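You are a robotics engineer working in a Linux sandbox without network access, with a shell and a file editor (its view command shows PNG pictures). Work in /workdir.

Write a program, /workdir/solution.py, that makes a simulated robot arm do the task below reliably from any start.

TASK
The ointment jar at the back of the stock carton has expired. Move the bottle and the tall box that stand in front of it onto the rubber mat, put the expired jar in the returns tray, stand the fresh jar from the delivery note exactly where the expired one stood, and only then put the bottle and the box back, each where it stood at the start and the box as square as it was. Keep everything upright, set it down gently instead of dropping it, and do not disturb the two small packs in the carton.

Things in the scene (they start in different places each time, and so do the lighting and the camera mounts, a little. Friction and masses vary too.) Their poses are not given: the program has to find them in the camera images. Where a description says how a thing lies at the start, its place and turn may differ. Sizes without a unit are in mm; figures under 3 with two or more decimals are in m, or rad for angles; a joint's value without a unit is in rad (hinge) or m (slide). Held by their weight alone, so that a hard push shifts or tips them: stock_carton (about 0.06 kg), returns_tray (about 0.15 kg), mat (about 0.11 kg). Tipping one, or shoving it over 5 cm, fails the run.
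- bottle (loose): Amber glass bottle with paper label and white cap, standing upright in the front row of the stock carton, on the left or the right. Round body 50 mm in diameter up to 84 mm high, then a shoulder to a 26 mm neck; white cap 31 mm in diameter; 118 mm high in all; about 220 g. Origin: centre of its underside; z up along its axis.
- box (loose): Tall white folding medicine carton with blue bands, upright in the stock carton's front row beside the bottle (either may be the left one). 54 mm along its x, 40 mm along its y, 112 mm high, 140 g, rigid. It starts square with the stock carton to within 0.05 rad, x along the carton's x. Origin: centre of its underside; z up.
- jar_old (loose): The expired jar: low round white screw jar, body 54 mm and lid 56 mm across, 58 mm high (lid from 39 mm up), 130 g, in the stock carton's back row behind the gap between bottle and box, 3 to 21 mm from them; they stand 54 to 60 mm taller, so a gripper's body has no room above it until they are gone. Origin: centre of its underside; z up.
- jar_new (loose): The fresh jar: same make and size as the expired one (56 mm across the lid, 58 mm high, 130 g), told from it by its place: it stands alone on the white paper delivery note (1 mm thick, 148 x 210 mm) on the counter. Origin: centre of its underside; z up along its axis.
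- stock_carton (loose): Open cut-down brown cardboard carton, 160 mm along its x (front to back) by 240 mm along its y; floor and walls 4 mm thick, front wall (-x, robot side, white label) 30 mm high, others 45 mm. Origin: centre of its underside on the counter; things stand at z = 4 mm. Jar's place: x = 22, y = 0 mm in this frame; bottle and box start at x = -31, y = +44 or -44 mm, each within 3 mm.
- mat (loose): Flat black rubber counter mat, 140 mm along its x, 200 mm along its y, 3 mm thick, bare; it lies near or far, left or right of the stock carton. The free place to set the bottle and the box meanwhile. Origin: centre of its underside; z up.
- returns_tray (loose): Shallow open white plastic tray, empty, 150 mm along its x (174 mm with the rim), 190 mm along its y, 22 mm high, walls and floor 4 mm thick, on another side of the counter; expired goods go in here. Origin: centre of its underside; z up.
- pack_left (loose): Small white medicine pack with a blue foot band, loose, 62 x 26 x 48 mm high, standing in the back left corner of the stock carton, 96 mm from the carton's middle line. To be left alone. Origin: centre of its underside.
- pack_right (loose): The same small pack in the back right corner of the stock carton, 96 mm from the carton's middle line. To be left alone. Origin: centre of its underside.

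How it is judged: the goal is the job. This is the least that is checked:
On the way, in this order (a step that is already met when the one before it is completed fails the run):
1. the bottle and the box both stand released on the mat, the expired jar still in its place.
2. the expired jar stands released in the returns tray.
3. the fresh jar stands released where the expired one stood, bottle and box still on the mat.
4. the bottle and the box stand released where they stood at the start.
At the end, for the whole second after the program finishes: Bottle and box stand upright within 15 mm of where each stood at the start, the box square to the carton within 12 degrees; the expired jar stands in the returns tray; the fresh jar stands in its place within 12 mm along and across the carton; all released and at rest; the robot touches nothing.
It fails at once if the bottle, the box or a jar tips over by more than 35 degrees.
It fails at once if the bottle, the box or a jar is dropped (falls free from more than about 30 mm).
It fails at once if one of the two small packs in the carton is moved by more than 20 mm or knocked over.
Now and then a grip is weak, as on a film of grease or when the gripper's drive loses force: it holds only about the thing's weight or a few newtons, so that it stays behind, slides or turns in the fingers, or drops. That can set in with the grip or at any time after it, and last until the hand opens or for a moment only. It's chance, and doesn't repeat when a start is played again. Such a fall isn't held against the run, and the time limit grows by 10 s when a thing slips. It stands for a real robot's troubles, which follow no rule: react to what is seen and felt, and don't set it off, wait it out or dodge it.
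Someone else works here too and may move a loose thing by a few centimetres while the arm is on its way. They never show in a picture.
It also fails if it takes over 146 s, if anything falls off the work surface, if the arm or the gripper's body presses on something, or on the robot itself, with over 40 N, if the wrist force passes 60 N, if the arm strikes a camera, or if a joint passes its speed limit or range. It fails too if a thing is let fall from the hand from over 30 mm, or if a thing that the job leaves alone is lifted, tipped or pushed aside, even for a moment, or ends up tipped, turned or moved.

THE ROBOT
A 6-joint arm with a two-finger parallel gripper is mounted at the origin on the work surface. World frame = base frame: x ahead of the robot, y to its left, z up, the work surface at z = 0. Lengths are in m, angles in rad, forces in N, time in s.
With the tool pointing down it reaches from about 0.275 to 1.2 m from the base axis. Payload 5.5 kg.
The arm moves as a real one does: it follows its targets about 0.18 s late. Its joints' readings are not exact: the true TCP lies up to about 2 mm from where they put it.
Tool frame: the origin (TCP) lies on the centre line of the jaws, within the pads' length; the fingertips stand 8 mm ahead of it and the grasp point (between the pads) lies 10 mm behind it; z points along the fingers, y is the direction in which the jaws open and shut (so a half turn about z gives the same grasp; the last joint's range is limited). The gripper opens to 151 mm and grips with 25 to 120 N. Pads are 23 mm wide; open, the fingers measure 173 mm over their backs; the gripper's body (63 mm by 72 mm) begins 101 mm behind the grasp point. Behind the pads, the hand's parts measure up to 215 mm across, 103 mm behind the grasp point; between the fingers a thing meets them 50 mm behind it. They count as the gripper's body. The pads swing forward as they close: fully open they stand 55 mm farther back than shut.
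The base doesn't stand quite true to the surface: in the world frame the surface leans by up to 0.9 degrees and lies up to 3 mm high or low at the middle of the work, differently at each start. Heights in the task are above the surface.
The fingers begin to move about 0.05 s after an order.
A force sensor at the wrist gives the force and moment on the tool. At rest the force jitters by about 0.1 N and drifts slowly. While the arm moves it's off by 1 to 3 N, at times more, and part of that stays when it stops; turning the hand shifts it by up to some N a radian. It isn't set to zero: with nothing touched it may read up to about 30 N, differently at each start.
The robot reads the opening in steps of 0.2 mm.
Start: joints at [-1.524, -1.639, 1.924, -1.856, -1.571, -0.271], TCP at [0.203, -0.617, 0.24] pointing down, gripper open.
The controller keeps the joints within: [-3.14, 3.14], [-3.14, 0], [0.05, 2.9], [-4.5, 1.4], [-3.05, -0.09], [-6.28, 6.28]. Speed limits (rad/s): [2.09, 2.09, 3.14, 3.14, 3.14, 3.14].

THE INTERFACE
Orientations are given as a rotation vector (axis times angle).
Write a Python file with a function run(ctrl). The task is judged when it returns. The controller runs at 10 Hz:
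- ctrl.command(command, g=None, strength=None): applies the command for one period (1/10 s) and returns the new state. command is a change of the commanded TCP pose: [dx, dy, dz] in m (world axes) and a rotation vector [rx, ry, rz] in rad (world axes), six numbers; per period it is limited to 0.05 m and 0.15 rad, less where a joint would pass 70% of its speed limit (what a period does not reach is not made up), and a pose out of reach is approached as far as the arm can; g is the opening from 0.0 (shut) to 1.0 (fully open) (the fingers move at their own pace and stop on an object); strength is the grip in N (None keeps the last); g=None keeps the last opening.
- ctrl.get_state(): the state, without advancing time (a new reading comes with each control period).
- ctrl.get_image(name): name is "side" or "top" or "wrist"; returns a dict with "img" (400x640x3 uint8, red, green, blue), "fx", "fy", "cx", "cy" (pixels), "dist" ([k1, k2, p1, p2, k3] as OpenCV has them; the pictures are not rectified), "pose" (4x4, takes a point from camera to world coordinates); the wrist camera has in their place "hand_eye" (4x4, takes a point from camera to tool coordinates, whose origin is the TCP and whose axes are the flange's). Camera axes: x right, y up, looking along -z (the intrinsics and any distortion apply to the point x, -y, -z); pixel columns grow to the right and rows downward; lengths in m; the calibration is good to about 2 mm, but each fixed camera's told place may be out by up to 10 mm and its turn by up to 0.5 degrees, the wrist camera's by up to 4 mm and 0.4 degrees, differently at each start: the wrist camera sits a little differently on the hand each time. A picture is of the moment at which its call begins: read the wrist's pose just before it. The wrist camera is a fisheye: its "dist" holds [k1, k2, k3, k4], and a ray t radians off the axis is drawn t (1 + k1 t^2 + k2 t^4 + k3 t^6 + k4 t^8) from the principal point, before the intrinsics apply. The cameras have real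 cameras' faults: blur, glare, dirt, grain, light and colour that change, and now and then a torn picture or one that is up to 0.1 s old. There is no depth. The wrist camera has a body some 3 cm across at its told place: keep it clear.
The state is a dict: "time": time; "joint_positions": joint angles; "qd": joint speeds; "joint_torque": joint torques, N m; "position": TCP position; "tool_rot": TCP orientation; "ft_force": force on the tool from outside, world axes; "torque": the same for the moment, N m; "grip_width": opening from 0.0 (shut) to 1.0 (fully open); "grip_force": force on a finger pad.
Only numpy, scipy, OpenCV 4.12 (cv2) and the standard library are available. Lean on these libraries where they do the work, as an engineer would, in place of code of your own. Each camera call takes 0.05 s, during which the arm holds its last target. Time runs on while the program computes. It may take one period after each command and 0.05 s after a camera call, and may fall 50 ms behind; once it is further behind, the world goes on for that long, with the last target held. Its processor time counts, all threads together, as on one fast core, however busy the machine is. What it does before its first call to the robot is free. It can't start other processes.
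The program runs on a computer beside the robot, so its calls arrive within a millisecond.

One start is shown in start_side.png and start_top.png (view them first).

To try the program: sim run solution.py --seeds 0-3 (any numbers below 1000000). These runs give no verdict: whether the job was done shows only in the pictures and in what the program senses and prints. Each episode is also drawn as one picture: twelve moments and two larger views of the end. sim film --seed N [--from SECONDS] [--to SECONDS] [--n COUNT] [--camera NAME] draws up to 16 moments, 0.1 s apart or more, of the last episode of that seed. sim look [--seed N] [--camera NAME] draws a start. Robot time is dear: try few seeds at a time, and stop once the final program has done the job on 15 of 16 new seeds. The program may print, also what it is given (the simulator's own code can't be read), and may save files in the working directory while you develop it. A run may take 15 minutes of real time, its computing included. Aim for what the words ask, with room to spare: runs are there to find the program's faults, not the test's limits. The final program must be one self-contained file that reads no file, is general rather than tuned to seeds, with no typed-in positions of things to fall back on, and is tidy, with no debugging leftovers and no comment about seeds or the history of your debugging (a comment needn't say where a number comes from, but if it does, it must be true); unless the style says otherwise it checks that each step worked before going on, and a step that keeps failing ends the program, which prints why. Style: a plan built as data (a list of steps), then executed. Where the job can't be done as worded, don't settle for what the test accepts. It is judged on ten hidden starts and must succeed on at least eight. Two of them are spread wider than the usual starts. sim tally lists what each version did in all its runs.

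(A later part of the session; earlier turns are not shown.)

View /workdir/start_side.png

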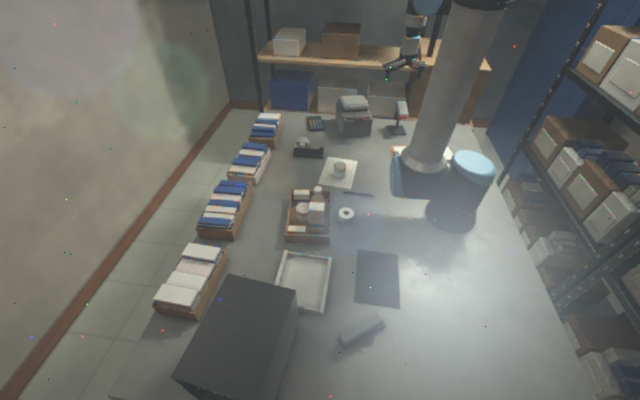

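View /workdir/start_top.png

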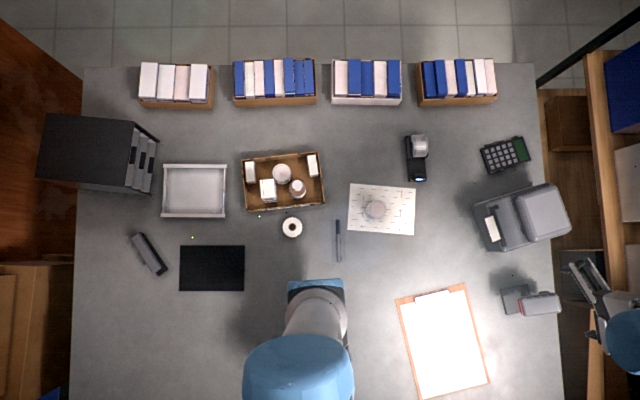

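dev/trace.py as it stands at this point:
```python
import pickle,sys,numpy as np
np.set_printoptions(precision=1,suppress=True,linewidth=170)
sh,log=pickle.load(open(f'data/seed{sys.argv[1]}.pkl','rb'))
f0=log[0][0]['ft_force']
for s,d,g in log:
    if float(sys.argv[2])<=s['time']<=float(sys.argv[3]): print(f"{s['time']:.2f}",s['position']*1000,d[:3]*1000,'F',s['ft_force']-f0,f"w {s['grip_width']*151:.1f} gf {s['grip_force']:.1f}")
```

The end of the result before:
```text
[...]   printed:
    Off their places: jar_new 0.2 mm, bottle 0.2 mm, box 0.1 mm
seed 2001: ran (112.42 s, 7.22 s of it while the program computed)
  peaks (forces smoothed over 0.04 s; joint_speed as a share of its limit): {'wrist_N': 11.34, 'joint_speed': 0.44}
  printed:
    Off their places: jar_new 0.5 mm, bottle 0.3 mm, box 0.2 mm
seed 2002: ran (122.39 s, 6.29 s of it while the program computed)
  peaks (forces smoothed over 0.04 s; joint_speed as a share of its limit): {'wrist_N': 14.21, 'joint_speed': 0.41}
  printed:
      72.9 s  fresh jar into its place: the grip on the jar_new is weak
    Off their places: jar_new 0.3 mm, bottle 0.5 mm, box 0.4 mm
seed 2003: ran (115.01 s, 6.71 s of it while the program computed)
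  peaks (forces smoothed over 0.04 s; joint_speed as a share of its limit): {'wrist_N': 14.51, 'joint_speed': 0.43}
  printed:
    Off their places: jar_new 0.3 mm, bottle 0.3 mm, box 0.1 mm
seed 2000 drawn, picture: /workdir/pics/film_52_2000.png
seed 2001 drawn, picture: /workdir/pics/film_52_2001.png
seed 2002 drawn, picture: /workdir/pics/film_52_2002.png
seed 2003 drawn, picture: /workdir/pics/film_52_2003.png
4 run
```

```bash
cd /workdir && sim run solution.py --seeds 2004-2009 > dev/final4.txt 2>&1; grep -v "done:" dev/final4.txt | cut -c1-220
```

```text
seed 2004: ran (120.69 s, 8.14 s of it while the program computed)
  peaks (forces smoothed over 0.04 s; joint_speed as a share of its limit): {'wrist_N': 12.29, 'joint_speed': 0.43}; upsets: ['mat was moved 35 mm at 22.6 s']
  printed:
      57.7 s  expired jar into the returns tray: the grip on the jar_old is weak
    Off their places: jar_new 0.2 mm, bottle 0.3 mm, box 0.3 mm
seed 2005: ran (118.03 s, 6.33 s of it while the program computed)
  peaks (forces smoothed over 0.04 s; joint_speed as a share of its limit): {'wrist_N': 17.84, 'joint_speed': 0.46}; upsets: ['mat was moved 27 mm at 24.5 s']
  printed:
    Off their places: jar_new 0.2 mm, bottle 0.5 mm, box 0.3 mm
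seed 2006: ran (110.35 s, 7.6 s of it while the program computed)
  peaks (forces smoothed over 0.04 s; joint_speed as a share of its limit): {'wrist_N': 9.35, 'joint_speed': 0.41}; upsets: ['mat was moved 24 mm at 17.7 s']
  printed:
    Off their places: jar_new 0.3 mm, bottle 0.2 mm, box 0.4 mm
seed 2007: ran (131.72 s, 8.38 s of it while the program computed)
  peaks (forces smoothed over 0.04 s; joint_speed as a share of its limit): {'wrist_N': 12.4, 'joint_speed': 0.46}; upsets: ['mat was moved 34 mm at 24.4 s']
  printed:
      59.2 s  expired jar into the returns tray: the grip on the jar_old is weak
      83.2 s  fresh jar into its place: the grip on the jar_new is weak
    Off their places: jar_new 0.3 mm, bottle 0.1 mm, box 0.2 mm
seed 2008: ran (117.42 s, 6.33 s of it while the program computed)
  peaks (forces smoothed over 0.04 s; joint_speed as a share of its limit): {'wrist_N': 9.44, 'joint_speed': 0.42}
  printed:
      70.0 s  fresh jar into its place: the grip on the jar_new is weak
    Off their places: jar_new 0.6 mm, bottle 0.4 mm, box 0.5 mm
seed 2009: ran (116.2 s, 6.85 s of it while the program computed)
  peaks (forces smoothed over 0.04 s; joint_speed as a share of its limit): {'wrist_N': 10.13, 'joint_speed': 0.41}; upsets: ['mat was moved 31 mm at 23.0 s']
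  printed:
    Off their places: jar_new 0.4 mm, bottle 0.2 mm, box 0.6 mm
seed 2004 drawn, picture: /workdir/pics/film_58_2004.png
seed 2005 drawn, picture: /workdir/pics/film_58_2005.png
seed 2006 drawn, picture: /workdir/pics/film_58_2006.png
seed 2007 drawn, picture: /workdir/pics/film_58_2007.png
seed 2008 drawn, picture: /workdir/pics/film_58_2008.png
seed 2009 drawn, picture: /workdir/pics/film_58_2009.png
6 run
```

```bash
cd /workdir && grep -h "upsets\|weak" data/log1.txt data/log102.txt | cut -c1-220; python3 dev/trace.py 102 65.0 68.8;  python3 dev/trace.py 1012 69.5 72.2; sim film --seed 2008 --from 64.6 --to 68.6 --n 12 --camera wrist; sim film --seed 2007 --from 53.8 --to 57.8 --n 12 --camera wrist
```

```bash
cd /workdir && sim run solution.py --seeds 2010-2015 > dev/final5.txt 2>&1; grep -v "done:" dev/final5.txt | cut -c1-220; sim tally | tail -3
```

```text
  peaks (forces smoothed over 0.04 s; joint_speed as a share of its limit): {'wrist_N': 10.81, 'joint_speed': 0.44}; upsets: ['mat was moved 26 mm at 22.0 s']
      70.3 s  fresh jar into its place: the grip on the jar_new is weak
65.01 [474.4 241.6  25.5] [0. 0. 0.] F [-0.8 -0.   0.3] w 80.0 gf 0.0
65.11 [474.4 241.6  23.7] [0. 0. 0.] F [-0.5 -0.   0.6] w 80.0 gf 0.0
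65.21 [474.4 241.6  23. ] [0. 0. 0.] F [-0.5  0.   0.6] w 80.0 gf 0.0
65.31 [474.4 241.6  22.8] [0. 0. 0.] F [-0.7  0.3  0.9] w 80.0 gf 0.0
65.41 [474.5 241.6  22.7] [0. 0. 0.] F [-0.4 -0.   0.6] w 73.8 gf 0.0
65.51 [474.5 241.6  22.7] [0. 0. 0.] F [-0.3  0.3  0.6] w 57.6 gf 0.0
65.61 [474.6 241.7  22.9] [0. 0. 0.] F [-4.6 -0.1  9.6] w 55.1 gf 29.7
65.71 [474.6 241.7  22.9] [0. 0. 0.] F [-4.1 -0.2  8.9] w 55.1 gf 29.8
65.96 [474.5 241.6  22.8] [0.  0.  2.2] F [-0.4  0.1 -0.4] w 55.6 gf 13.2
66.06 [474.2 241.6  24. ] [0.  0.  4.8] F [-0.6  0.2 -0.8] w 55.6 gf 13.2
66.16 [474.3 241.6  27. ] [0.  0.  4.8] F [-0.3 -0.2 -0.7] w 55.6 gf 13.1
66.26 [474.4 241.6  31.1] [0.  0.  2.2] F [-1.   0.1 -0.6] w 55.6 gf 13.1
66.36 [474.5 241.6  34.2] [0. 0. 0.] F [-0.6 -0.   0.2] w 55.6 gf 13.1
66.46 [474.5 241.6  35.8] [0. 0. 0.] F [-0.7  0.1 -0. ] w 55.6 gf 13.1
66.56 [474.4 241.6  36.3] [0. 0. 0.] F [-0.3 -0.1 -0.1] w 55.6 gf 13.1
66.66 [474.4 241.6  36.5] [0. 0. 0.] F [-0.5  0.1 -0.1] w 55.6 gf 13.1
66.91 [474.4 241.6  36.4] [ 0.   0.  -2.6] F [-0.6 -0.   0. ] w 55.6 gf 13.1
67.01 [474.5 241.6  35. ] [ 0.   0.  -4.8] F [-0.3  0.2  0.3] w 55.6 gf 13.1
67.11 [474.4 241.6  31.9] [ 0.   0.  -2.6] F [-0.3 -0.  -0.4] w 55.6 gf 13.1
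67.21 [474.3 241.6  28.9] [0. 0. 0.] F [-0.6  0.2 -1.1] w 55.6 gf 13.1
67.31 [474.3 241.6  27.4] [0. 0. 0.] F [-0.6  0.1 -0.7] w 55.6 gf 13.1
67.41 [474.3 241.6  26.8] [0. 0. 0.] F [-0.5  0.1 -0.7] w 55.6 gf 13.1
67.51 [474.3 241.6  26.7] [0. 0. 0.] F [-0.5 -0.  -0.4] w 55.6 gf 13.1
67.61 [474.3 241.6  26.6] [ 0.   0.  -0.4] F [-0.6  0.1 -0.4] w 55.6 gf 13.1
67.71 [474.4 241.6  26.4] [ 0.   0.  -0.4] F [-0.5 -0.1 -0.3] w 55.6 gf 13.1
67.81 [474.4 241.6  26.1] [ 0.   0.  -0.4] F [-0.5  0.2 -0.2] w 55.6 gf 13.1
67.91 [474.4 241.6  25.7] [ 0.   0.  -0.4] F [-0.5  0.2 -0.4] w 55.6 gf 13.1
68.01 [474.3 241.6  25.3] [ 0.   0.  -0.4] F [-0.6 -0.1 -0.4] w 55.6 gf 13.1
68.11 [474.4 241.6  24.9] [ 0.   0.  -0.4] F [-0.4 -0.1 -0.4] w 55.6 gf 13.1
68.21 [474.4 241.6  24.5] [ 0.   0.  -0.4] F [-0.6 -0.4 -0.4] w 55.6 gf 13.1
68.31 [474.3 241.6  24.1] [ 0.   0.  -0.4] F [-0.6 -0.2 -0.3] w 55.6 gf 13.1
68.41 [474.5 241.6  23.8] [ 0.   0.  -0.4] F [-1.1 -1.   2.3] w 55.6 gf 13.2
68.51 [474.5 241.6  23.5] [0.  0.  1.1] F [-0.8 -1.1  1.9] w 55.6 gf 13.1
68.61 [474.4 241.6  23.7] [0. 0. 0.] F [-0.6  0.   0.9] w 61.8 gf 0.0
68.71 [474.5 241.6  24. ] [0. 0. 0.] F [-0.6 -0.1  1.2] w 78.0 gf 0.0
69.54 [ 546.1 -377.9   44.2] [-0.1 -0.  -5.4] F [-0.1  0.6  0.6] w 80.0 gf 0.0
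69.64 [ 545.9 -377.8   37.5] [-0. -0. -2.] F [ 0.3  0.2 -0.2] w 80.0 gf 0.0
69.74 [ 545.9 -377.8   33.3] [0. 0. 0.] F [0.3 0.1 0.2] w 80.0 gf 0.0
69.84 [ 545.8 -377.8   31.5] [0. 0. 0.] F [0.2 0.4 0.5] w 80.0 gf 0.0
69.94 [ 545.9 -377.8   30.8] [0. 0. 0.] F [0.3 0.5 1.1] w 80.0 gf 0.0
70.04 [ 545.9 -377.9   30.6] [0. 0. 0.] F [0.2 0.5 0.7] w 80.0 gf 0.0
70.14 [ 545.9 -377.9   30.6] [0. 0. 0.] F [0.3 0.5 0.8] w 73.8 gf 0.0
70.24 [ 545.9 -377.9   30.6] [0. 0. 0.] F [0.  0.3 1. ] w 57.6 gf 0.3
70.34 [ 546.1 -378.1   30.8] [0. 0. 0.] F [0.  0.5 3.5] w 55.1 gf 26.5
70.44 [ 546.1 -378.1   30.7] [0. 0. 0.] F [-0.   0.7  3.5] w 55.1 gf 26.5
70.69 [ 546.  -378.    30.8] [0.  0.  2.2] F [ 0.4  0.2 -0.2] w 55.1 gf 26.3
70.79 [ 545.8 -377.7   31.8] [0.  0.  4.8] F [ 0.2  0.5 -0.4] w 55.6 gf 9.8
70.89 [ 545.8 -377.7   34.9] [0.  0.  4.8] F [ 0.1  0.7 -0.4] w 55.6 gf 8.1
70.99 [ 545.8 -377.8   38.9] [0.  0.  2.2] F [ 0.2  0.2 -0.6] w 55.1 gf 29.3
71.09 [ 545.9 -377.9   42.1] [0. 0. 0.] F [ 0.1  0.3 -0.3] w 55.1 gf 29.3
71.19 [ 545.9 -377.8   43.6] [0. 0. 0.] F [ 0.   0.4 -0.4] w 55.1 gf 29.3
71.29 [ 545.9 -377.8   44.2] [0. 0. 0.] F [ 0.1  0.3 -0.6] w 55.1 gf 29.3
71.39 [ 545.8 -377.8   44.3] [0. 0. 0.] F [ 0.4  0.2 -0.5] w 55.1 gf 29.3
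71.92 [ 545.8 -377.8   44.4] [0. 0. 0.] F [ 0.3  0.5 -0.7] w 55.1 gf 29.3
72.02 [ 545.8 -377.8   44.4] [ 0.   0.  -0.4] F [ 0.2  0.4 -0.6] w 55.1 gf 29.3
72.12 [ 545.8 -377.8   44.2] [ 0.   0.  -0.4] F [ 0.3  0.6 -0.4] w 55.1 gf 29.3
picture: /workdir/pics/part_5_2008.png
picture: /workdir/pics/part_6_2007.png
```

```text
seed 2010: ran (108.24 s, 7.34 s of it while the program computed)
  peaks (forces smoothed over 0.04 s; joint_speed as a share of its limit): {'wrist_N': 14.31, 'joint_speed': 0.47}
  printed:
    Off their places: jar_new 0.3 mm, bottle 0.3 mm, box 0.3 mm
seed 2011: ran (118.37 s, 7.37 s of it while the program computed)
  peaks (forces smoothed over 0.04 s; joint_speed as a share of its limit): {'wrist_N': 15.18, 'joint_speed': 0.41}; upsets: ['mat was moved 30 mm at 25.3 s']
  printed:
    Off their places: jar_new 1.2 mm, bottle 0.5 mm, box 0.8 mm
seed 2012: ran (112.42 s, 7.22 s of it while the program computed)
  peaks (forces smoothed over 0.04 s; joint_speed as a share of its limit): {'wrist_N': 10.29, 'joint_speed': 0.42}
  printed:
    Off their places: jar_new 0.1 mm, bottle 0.7 mm, box 0.4 mm
seed 2013: ran (113.03 s, 6.98 s of it while the program computed)
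  peaks (forces smoothed over 0.04 s; joint_speed as a share of its limit): {'wrist_N': 12.32, 'joint_speed': 0.43}; upsets: ['mat was moved 24 mm at 18.9 s']
  printed:
    Off their places: jar_new 0.4 mm, bottle 0.7 mm, box 0.5 mm
seed 2014: ran (110.02 s, 6.97 s of it while the program computed)
  peaks (forces smoothed over 0.04 s; joint_speed as a share of its limit): {'wrist_N': 10.94, 'joint_speed': 0.46}; upsets: ['mat was moved 28 mm at 22.3 s']
  printed:
    Off their places: jar_new 0.4 mm, bottle 0.3 mm, box 0.1 mm
seed 2015: ran (115.18 s, 7.43 s of it while the program computed)
  peaks (forces smoothed over 0.04 s; joint_speed as a share of its limit): {'wrist_N': 10.97, 'joint_speed': 0.42}; upsets: ['mat was moved 31 mm at 23.7 s']
  printed:
    Off their places: jar_new 1.0 mm, bottle 0.5 mm, box 0.6 mm
seed 2010 drawn, picture: /workdir/pics/film_64_2010.png
seed 2011 drawn, picture: /workdir/pics/film_64_2011.png
seed 2012 drawn, picture: /workdir/pics/film_64_2012.png
seed 2013 drawn, picture: /workdir/pics/film_64_2013.png
seed 2014 drawn, picture: /workdir/pics/film_64_2014.png
seed 2015 drawn, picture: /workdir/pics/film_64_2015.png
6 run
version 13, solution.py: 16 runs, on seeds 1000-1015; peak wrist force 61 N, highest fall 0 mm, largest shift of a thing to be left alone 342 mm
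version 14, dev/rec.py: 1 runs, on seeds 1012; peak wrist force 11 N, highest fall 0 mm, largest shift of a thing to be left alone 0 mm
version 15, solution.py as it stands: 16 runs, on seeds 2000-2015; peak wrist force 18 N, highest fall 0 mm, largest shift of a thing to be left alone 1 mm
```

```bash
cd /workdir && cat dev/ends.py; cat dev/final3.txt dev/final4.txt dev/final5.txt > dev/all2.txt; grep "drawn" dev/all2.txt | head -8 > dev/a.txt; grep "drawn" dev/all2.txt | tail -8 > dev/b.txt; python3 dev/ends.py dev/a.txt z.png; python3 dev/ends.py dev/b.txt z1.png; grep -c "mat was moved" dev/all2.txt; grep -c "done: inspect" dev/all2.txt
```

View /workdir/z.png

View /workdir/z1.png

View /workdir/pics/part_5_2008.png

```text
import re,sys,cv2,numpy as np
a=[]
for n,f in re.findall(r'seed (\d+) drawn, picture: (\S+)',open(sys.argv[1]).read()):
    im=cv2.imread(f)[675:]; im=np.hstack([im[30:330,60:560],im[70:370,680:1130]]); cv2.putText(im,n,(5,25),0,.8,(0,255,255),2); a.append(im)
cv2.imwrite(sys.argv[2],np.vstack([np.hstack(a[i:i+2]) for i in range(0,len(a),2)]))
10
16
```

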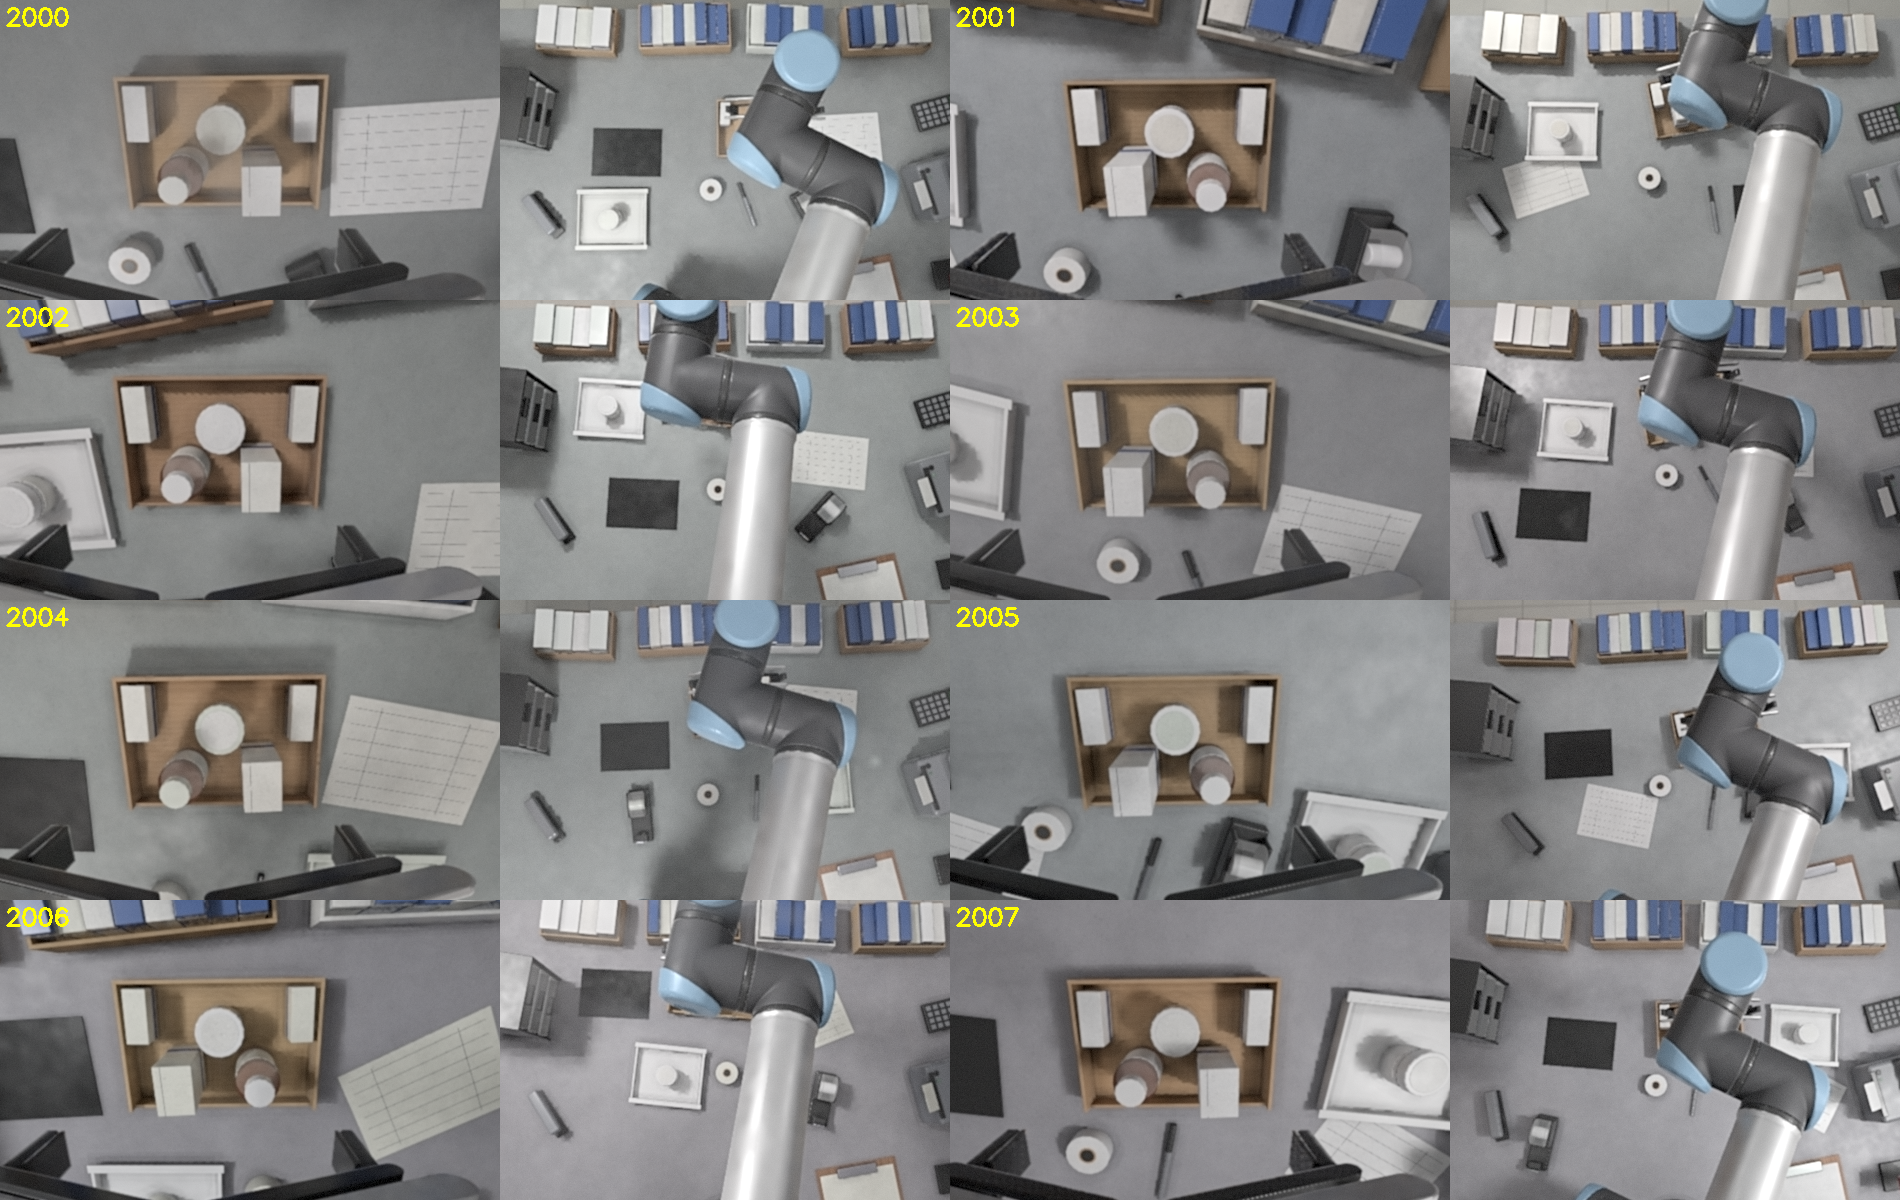

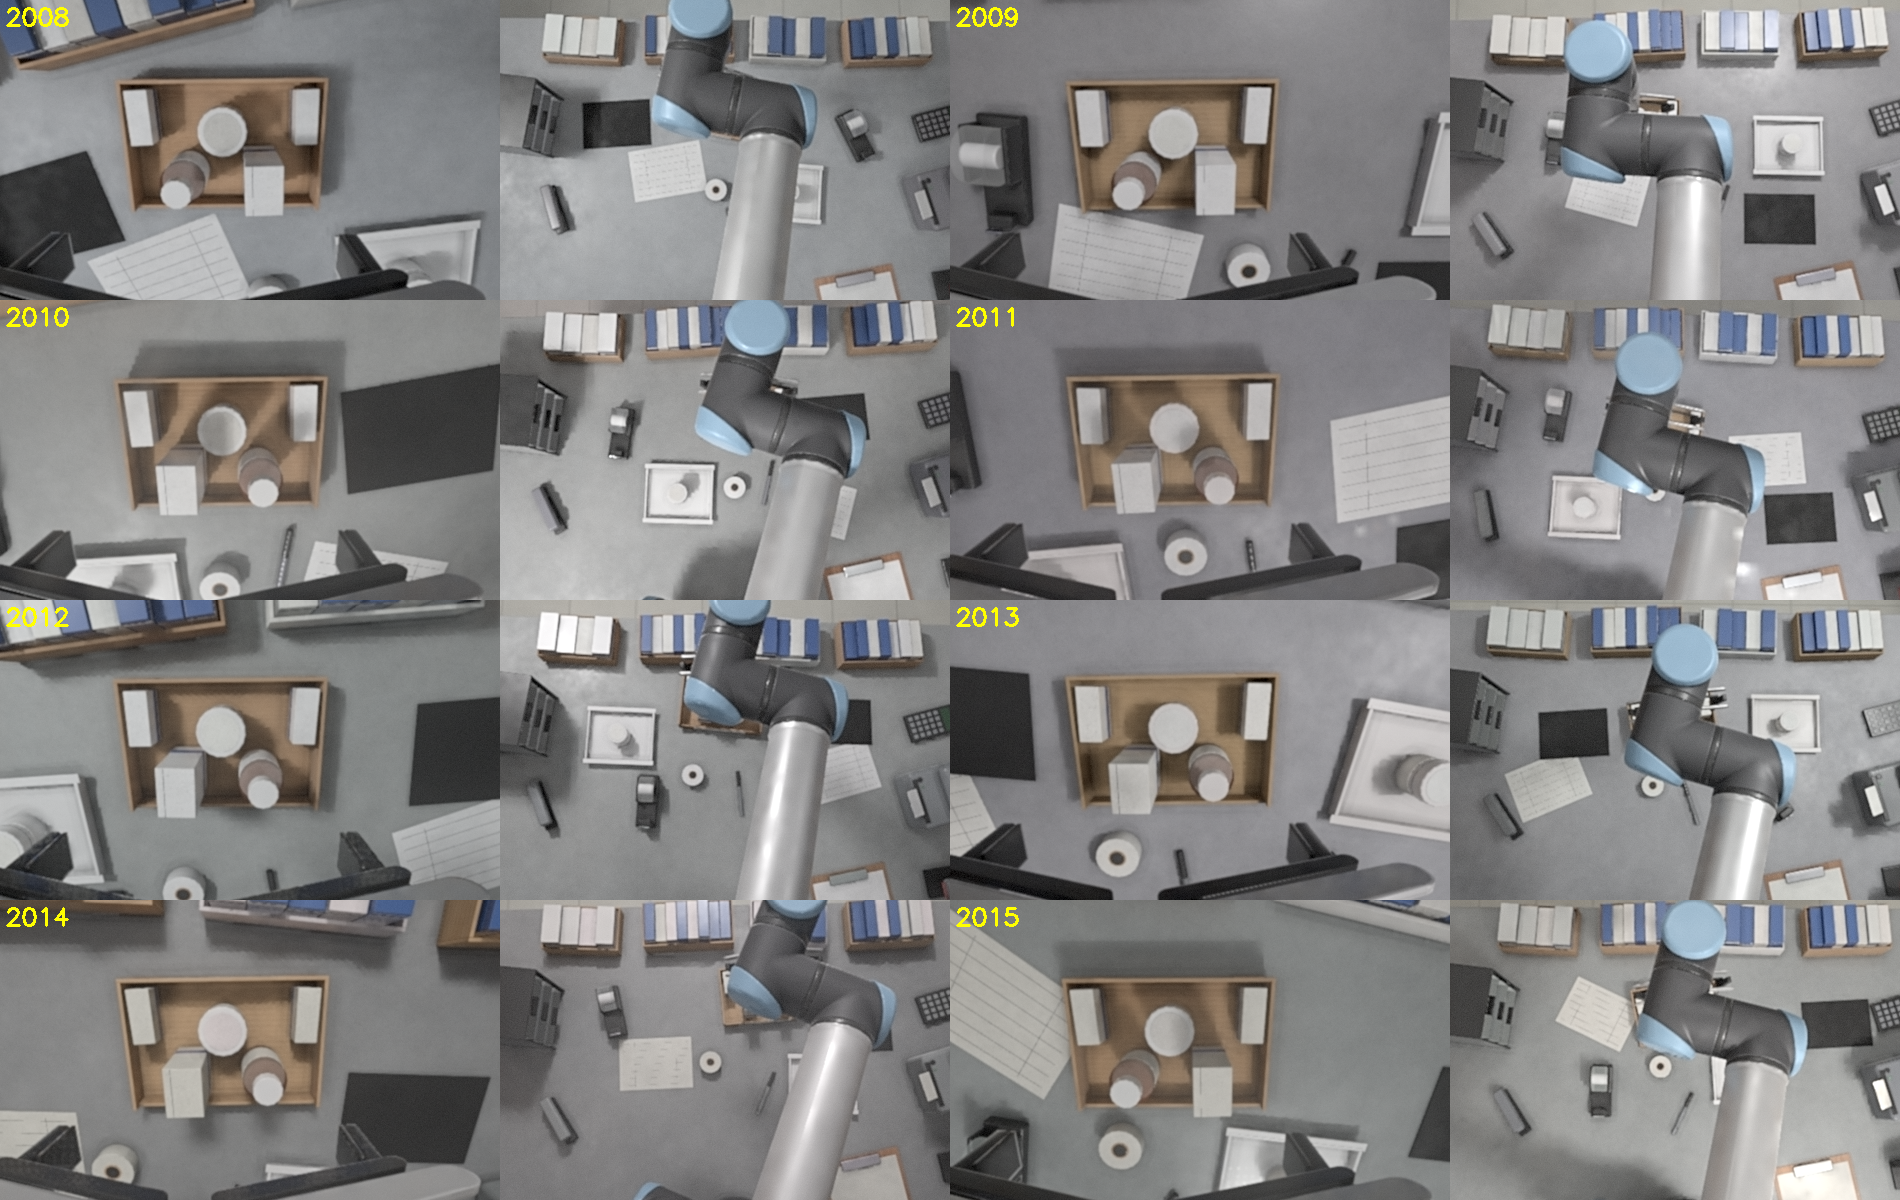

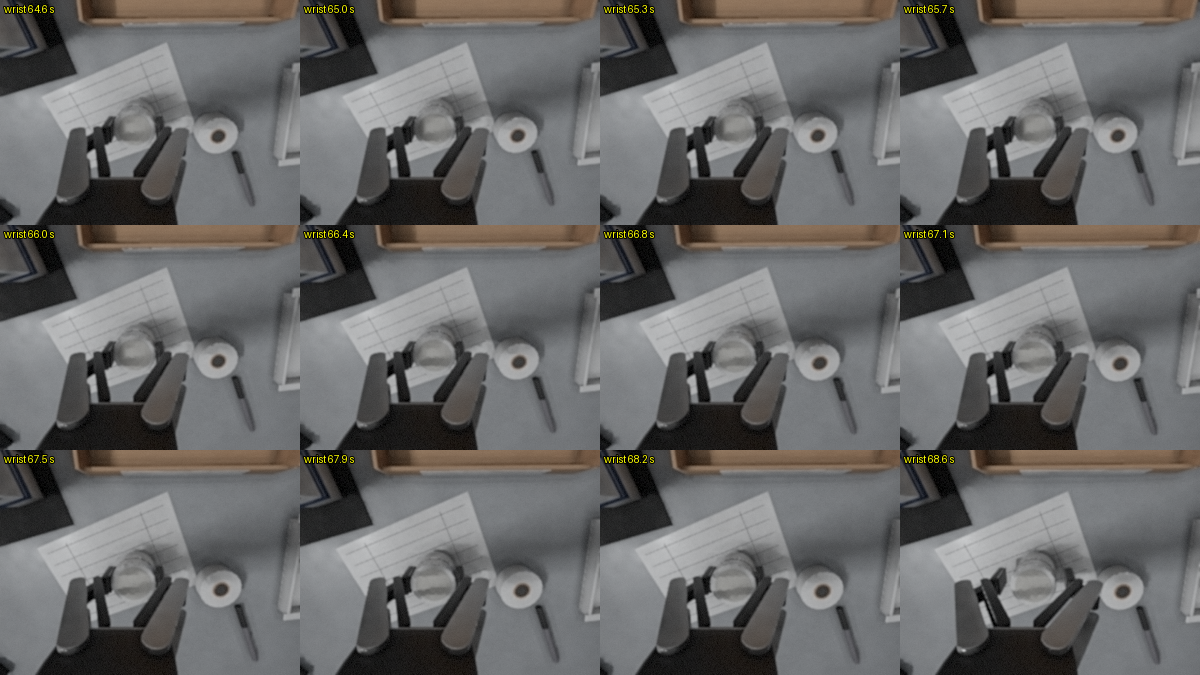

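```bash
cd /workdir && python3 -m pyflakes solution.py; grep -n -i "DEV\|seed\|open(\|pickle\|debug" solution.py; grep -n "^import\|^from\|print(" solution.py; wc -l solution.py; sim tally | tail -1
```

```text
6:import itertools
7:from dataclasses import dataclass, replace
9:import cv2
10:import numpy as np
11:from scipy import fft
12:from scipy.optimize import least_squares
13:from scipy.spatial import cKDTree
14:from scipy.spatial.transform import Rotation
1034:        print("Off their places:", ", ".join(f"{name} {self.misfit(name)[0] / MM:.1f} mm" for name in names))
1077:                print(f"{job.arm.state['time']:6.1f} s  {title}: {trouble}")
1079:            print(f"Stopping: '{title}' failed {ATTEMPTS} times.")
1081:        print(f"{job.arm.state['time']:6.1f} s  done: {title}")
1081 solution.py
version 15, solution.py as it stands: 16 runs, on seeds 2000-2015; peak wrist force 18 N, highest fall 0 mm, largest shift of a thing to be left alone 1 mm
```

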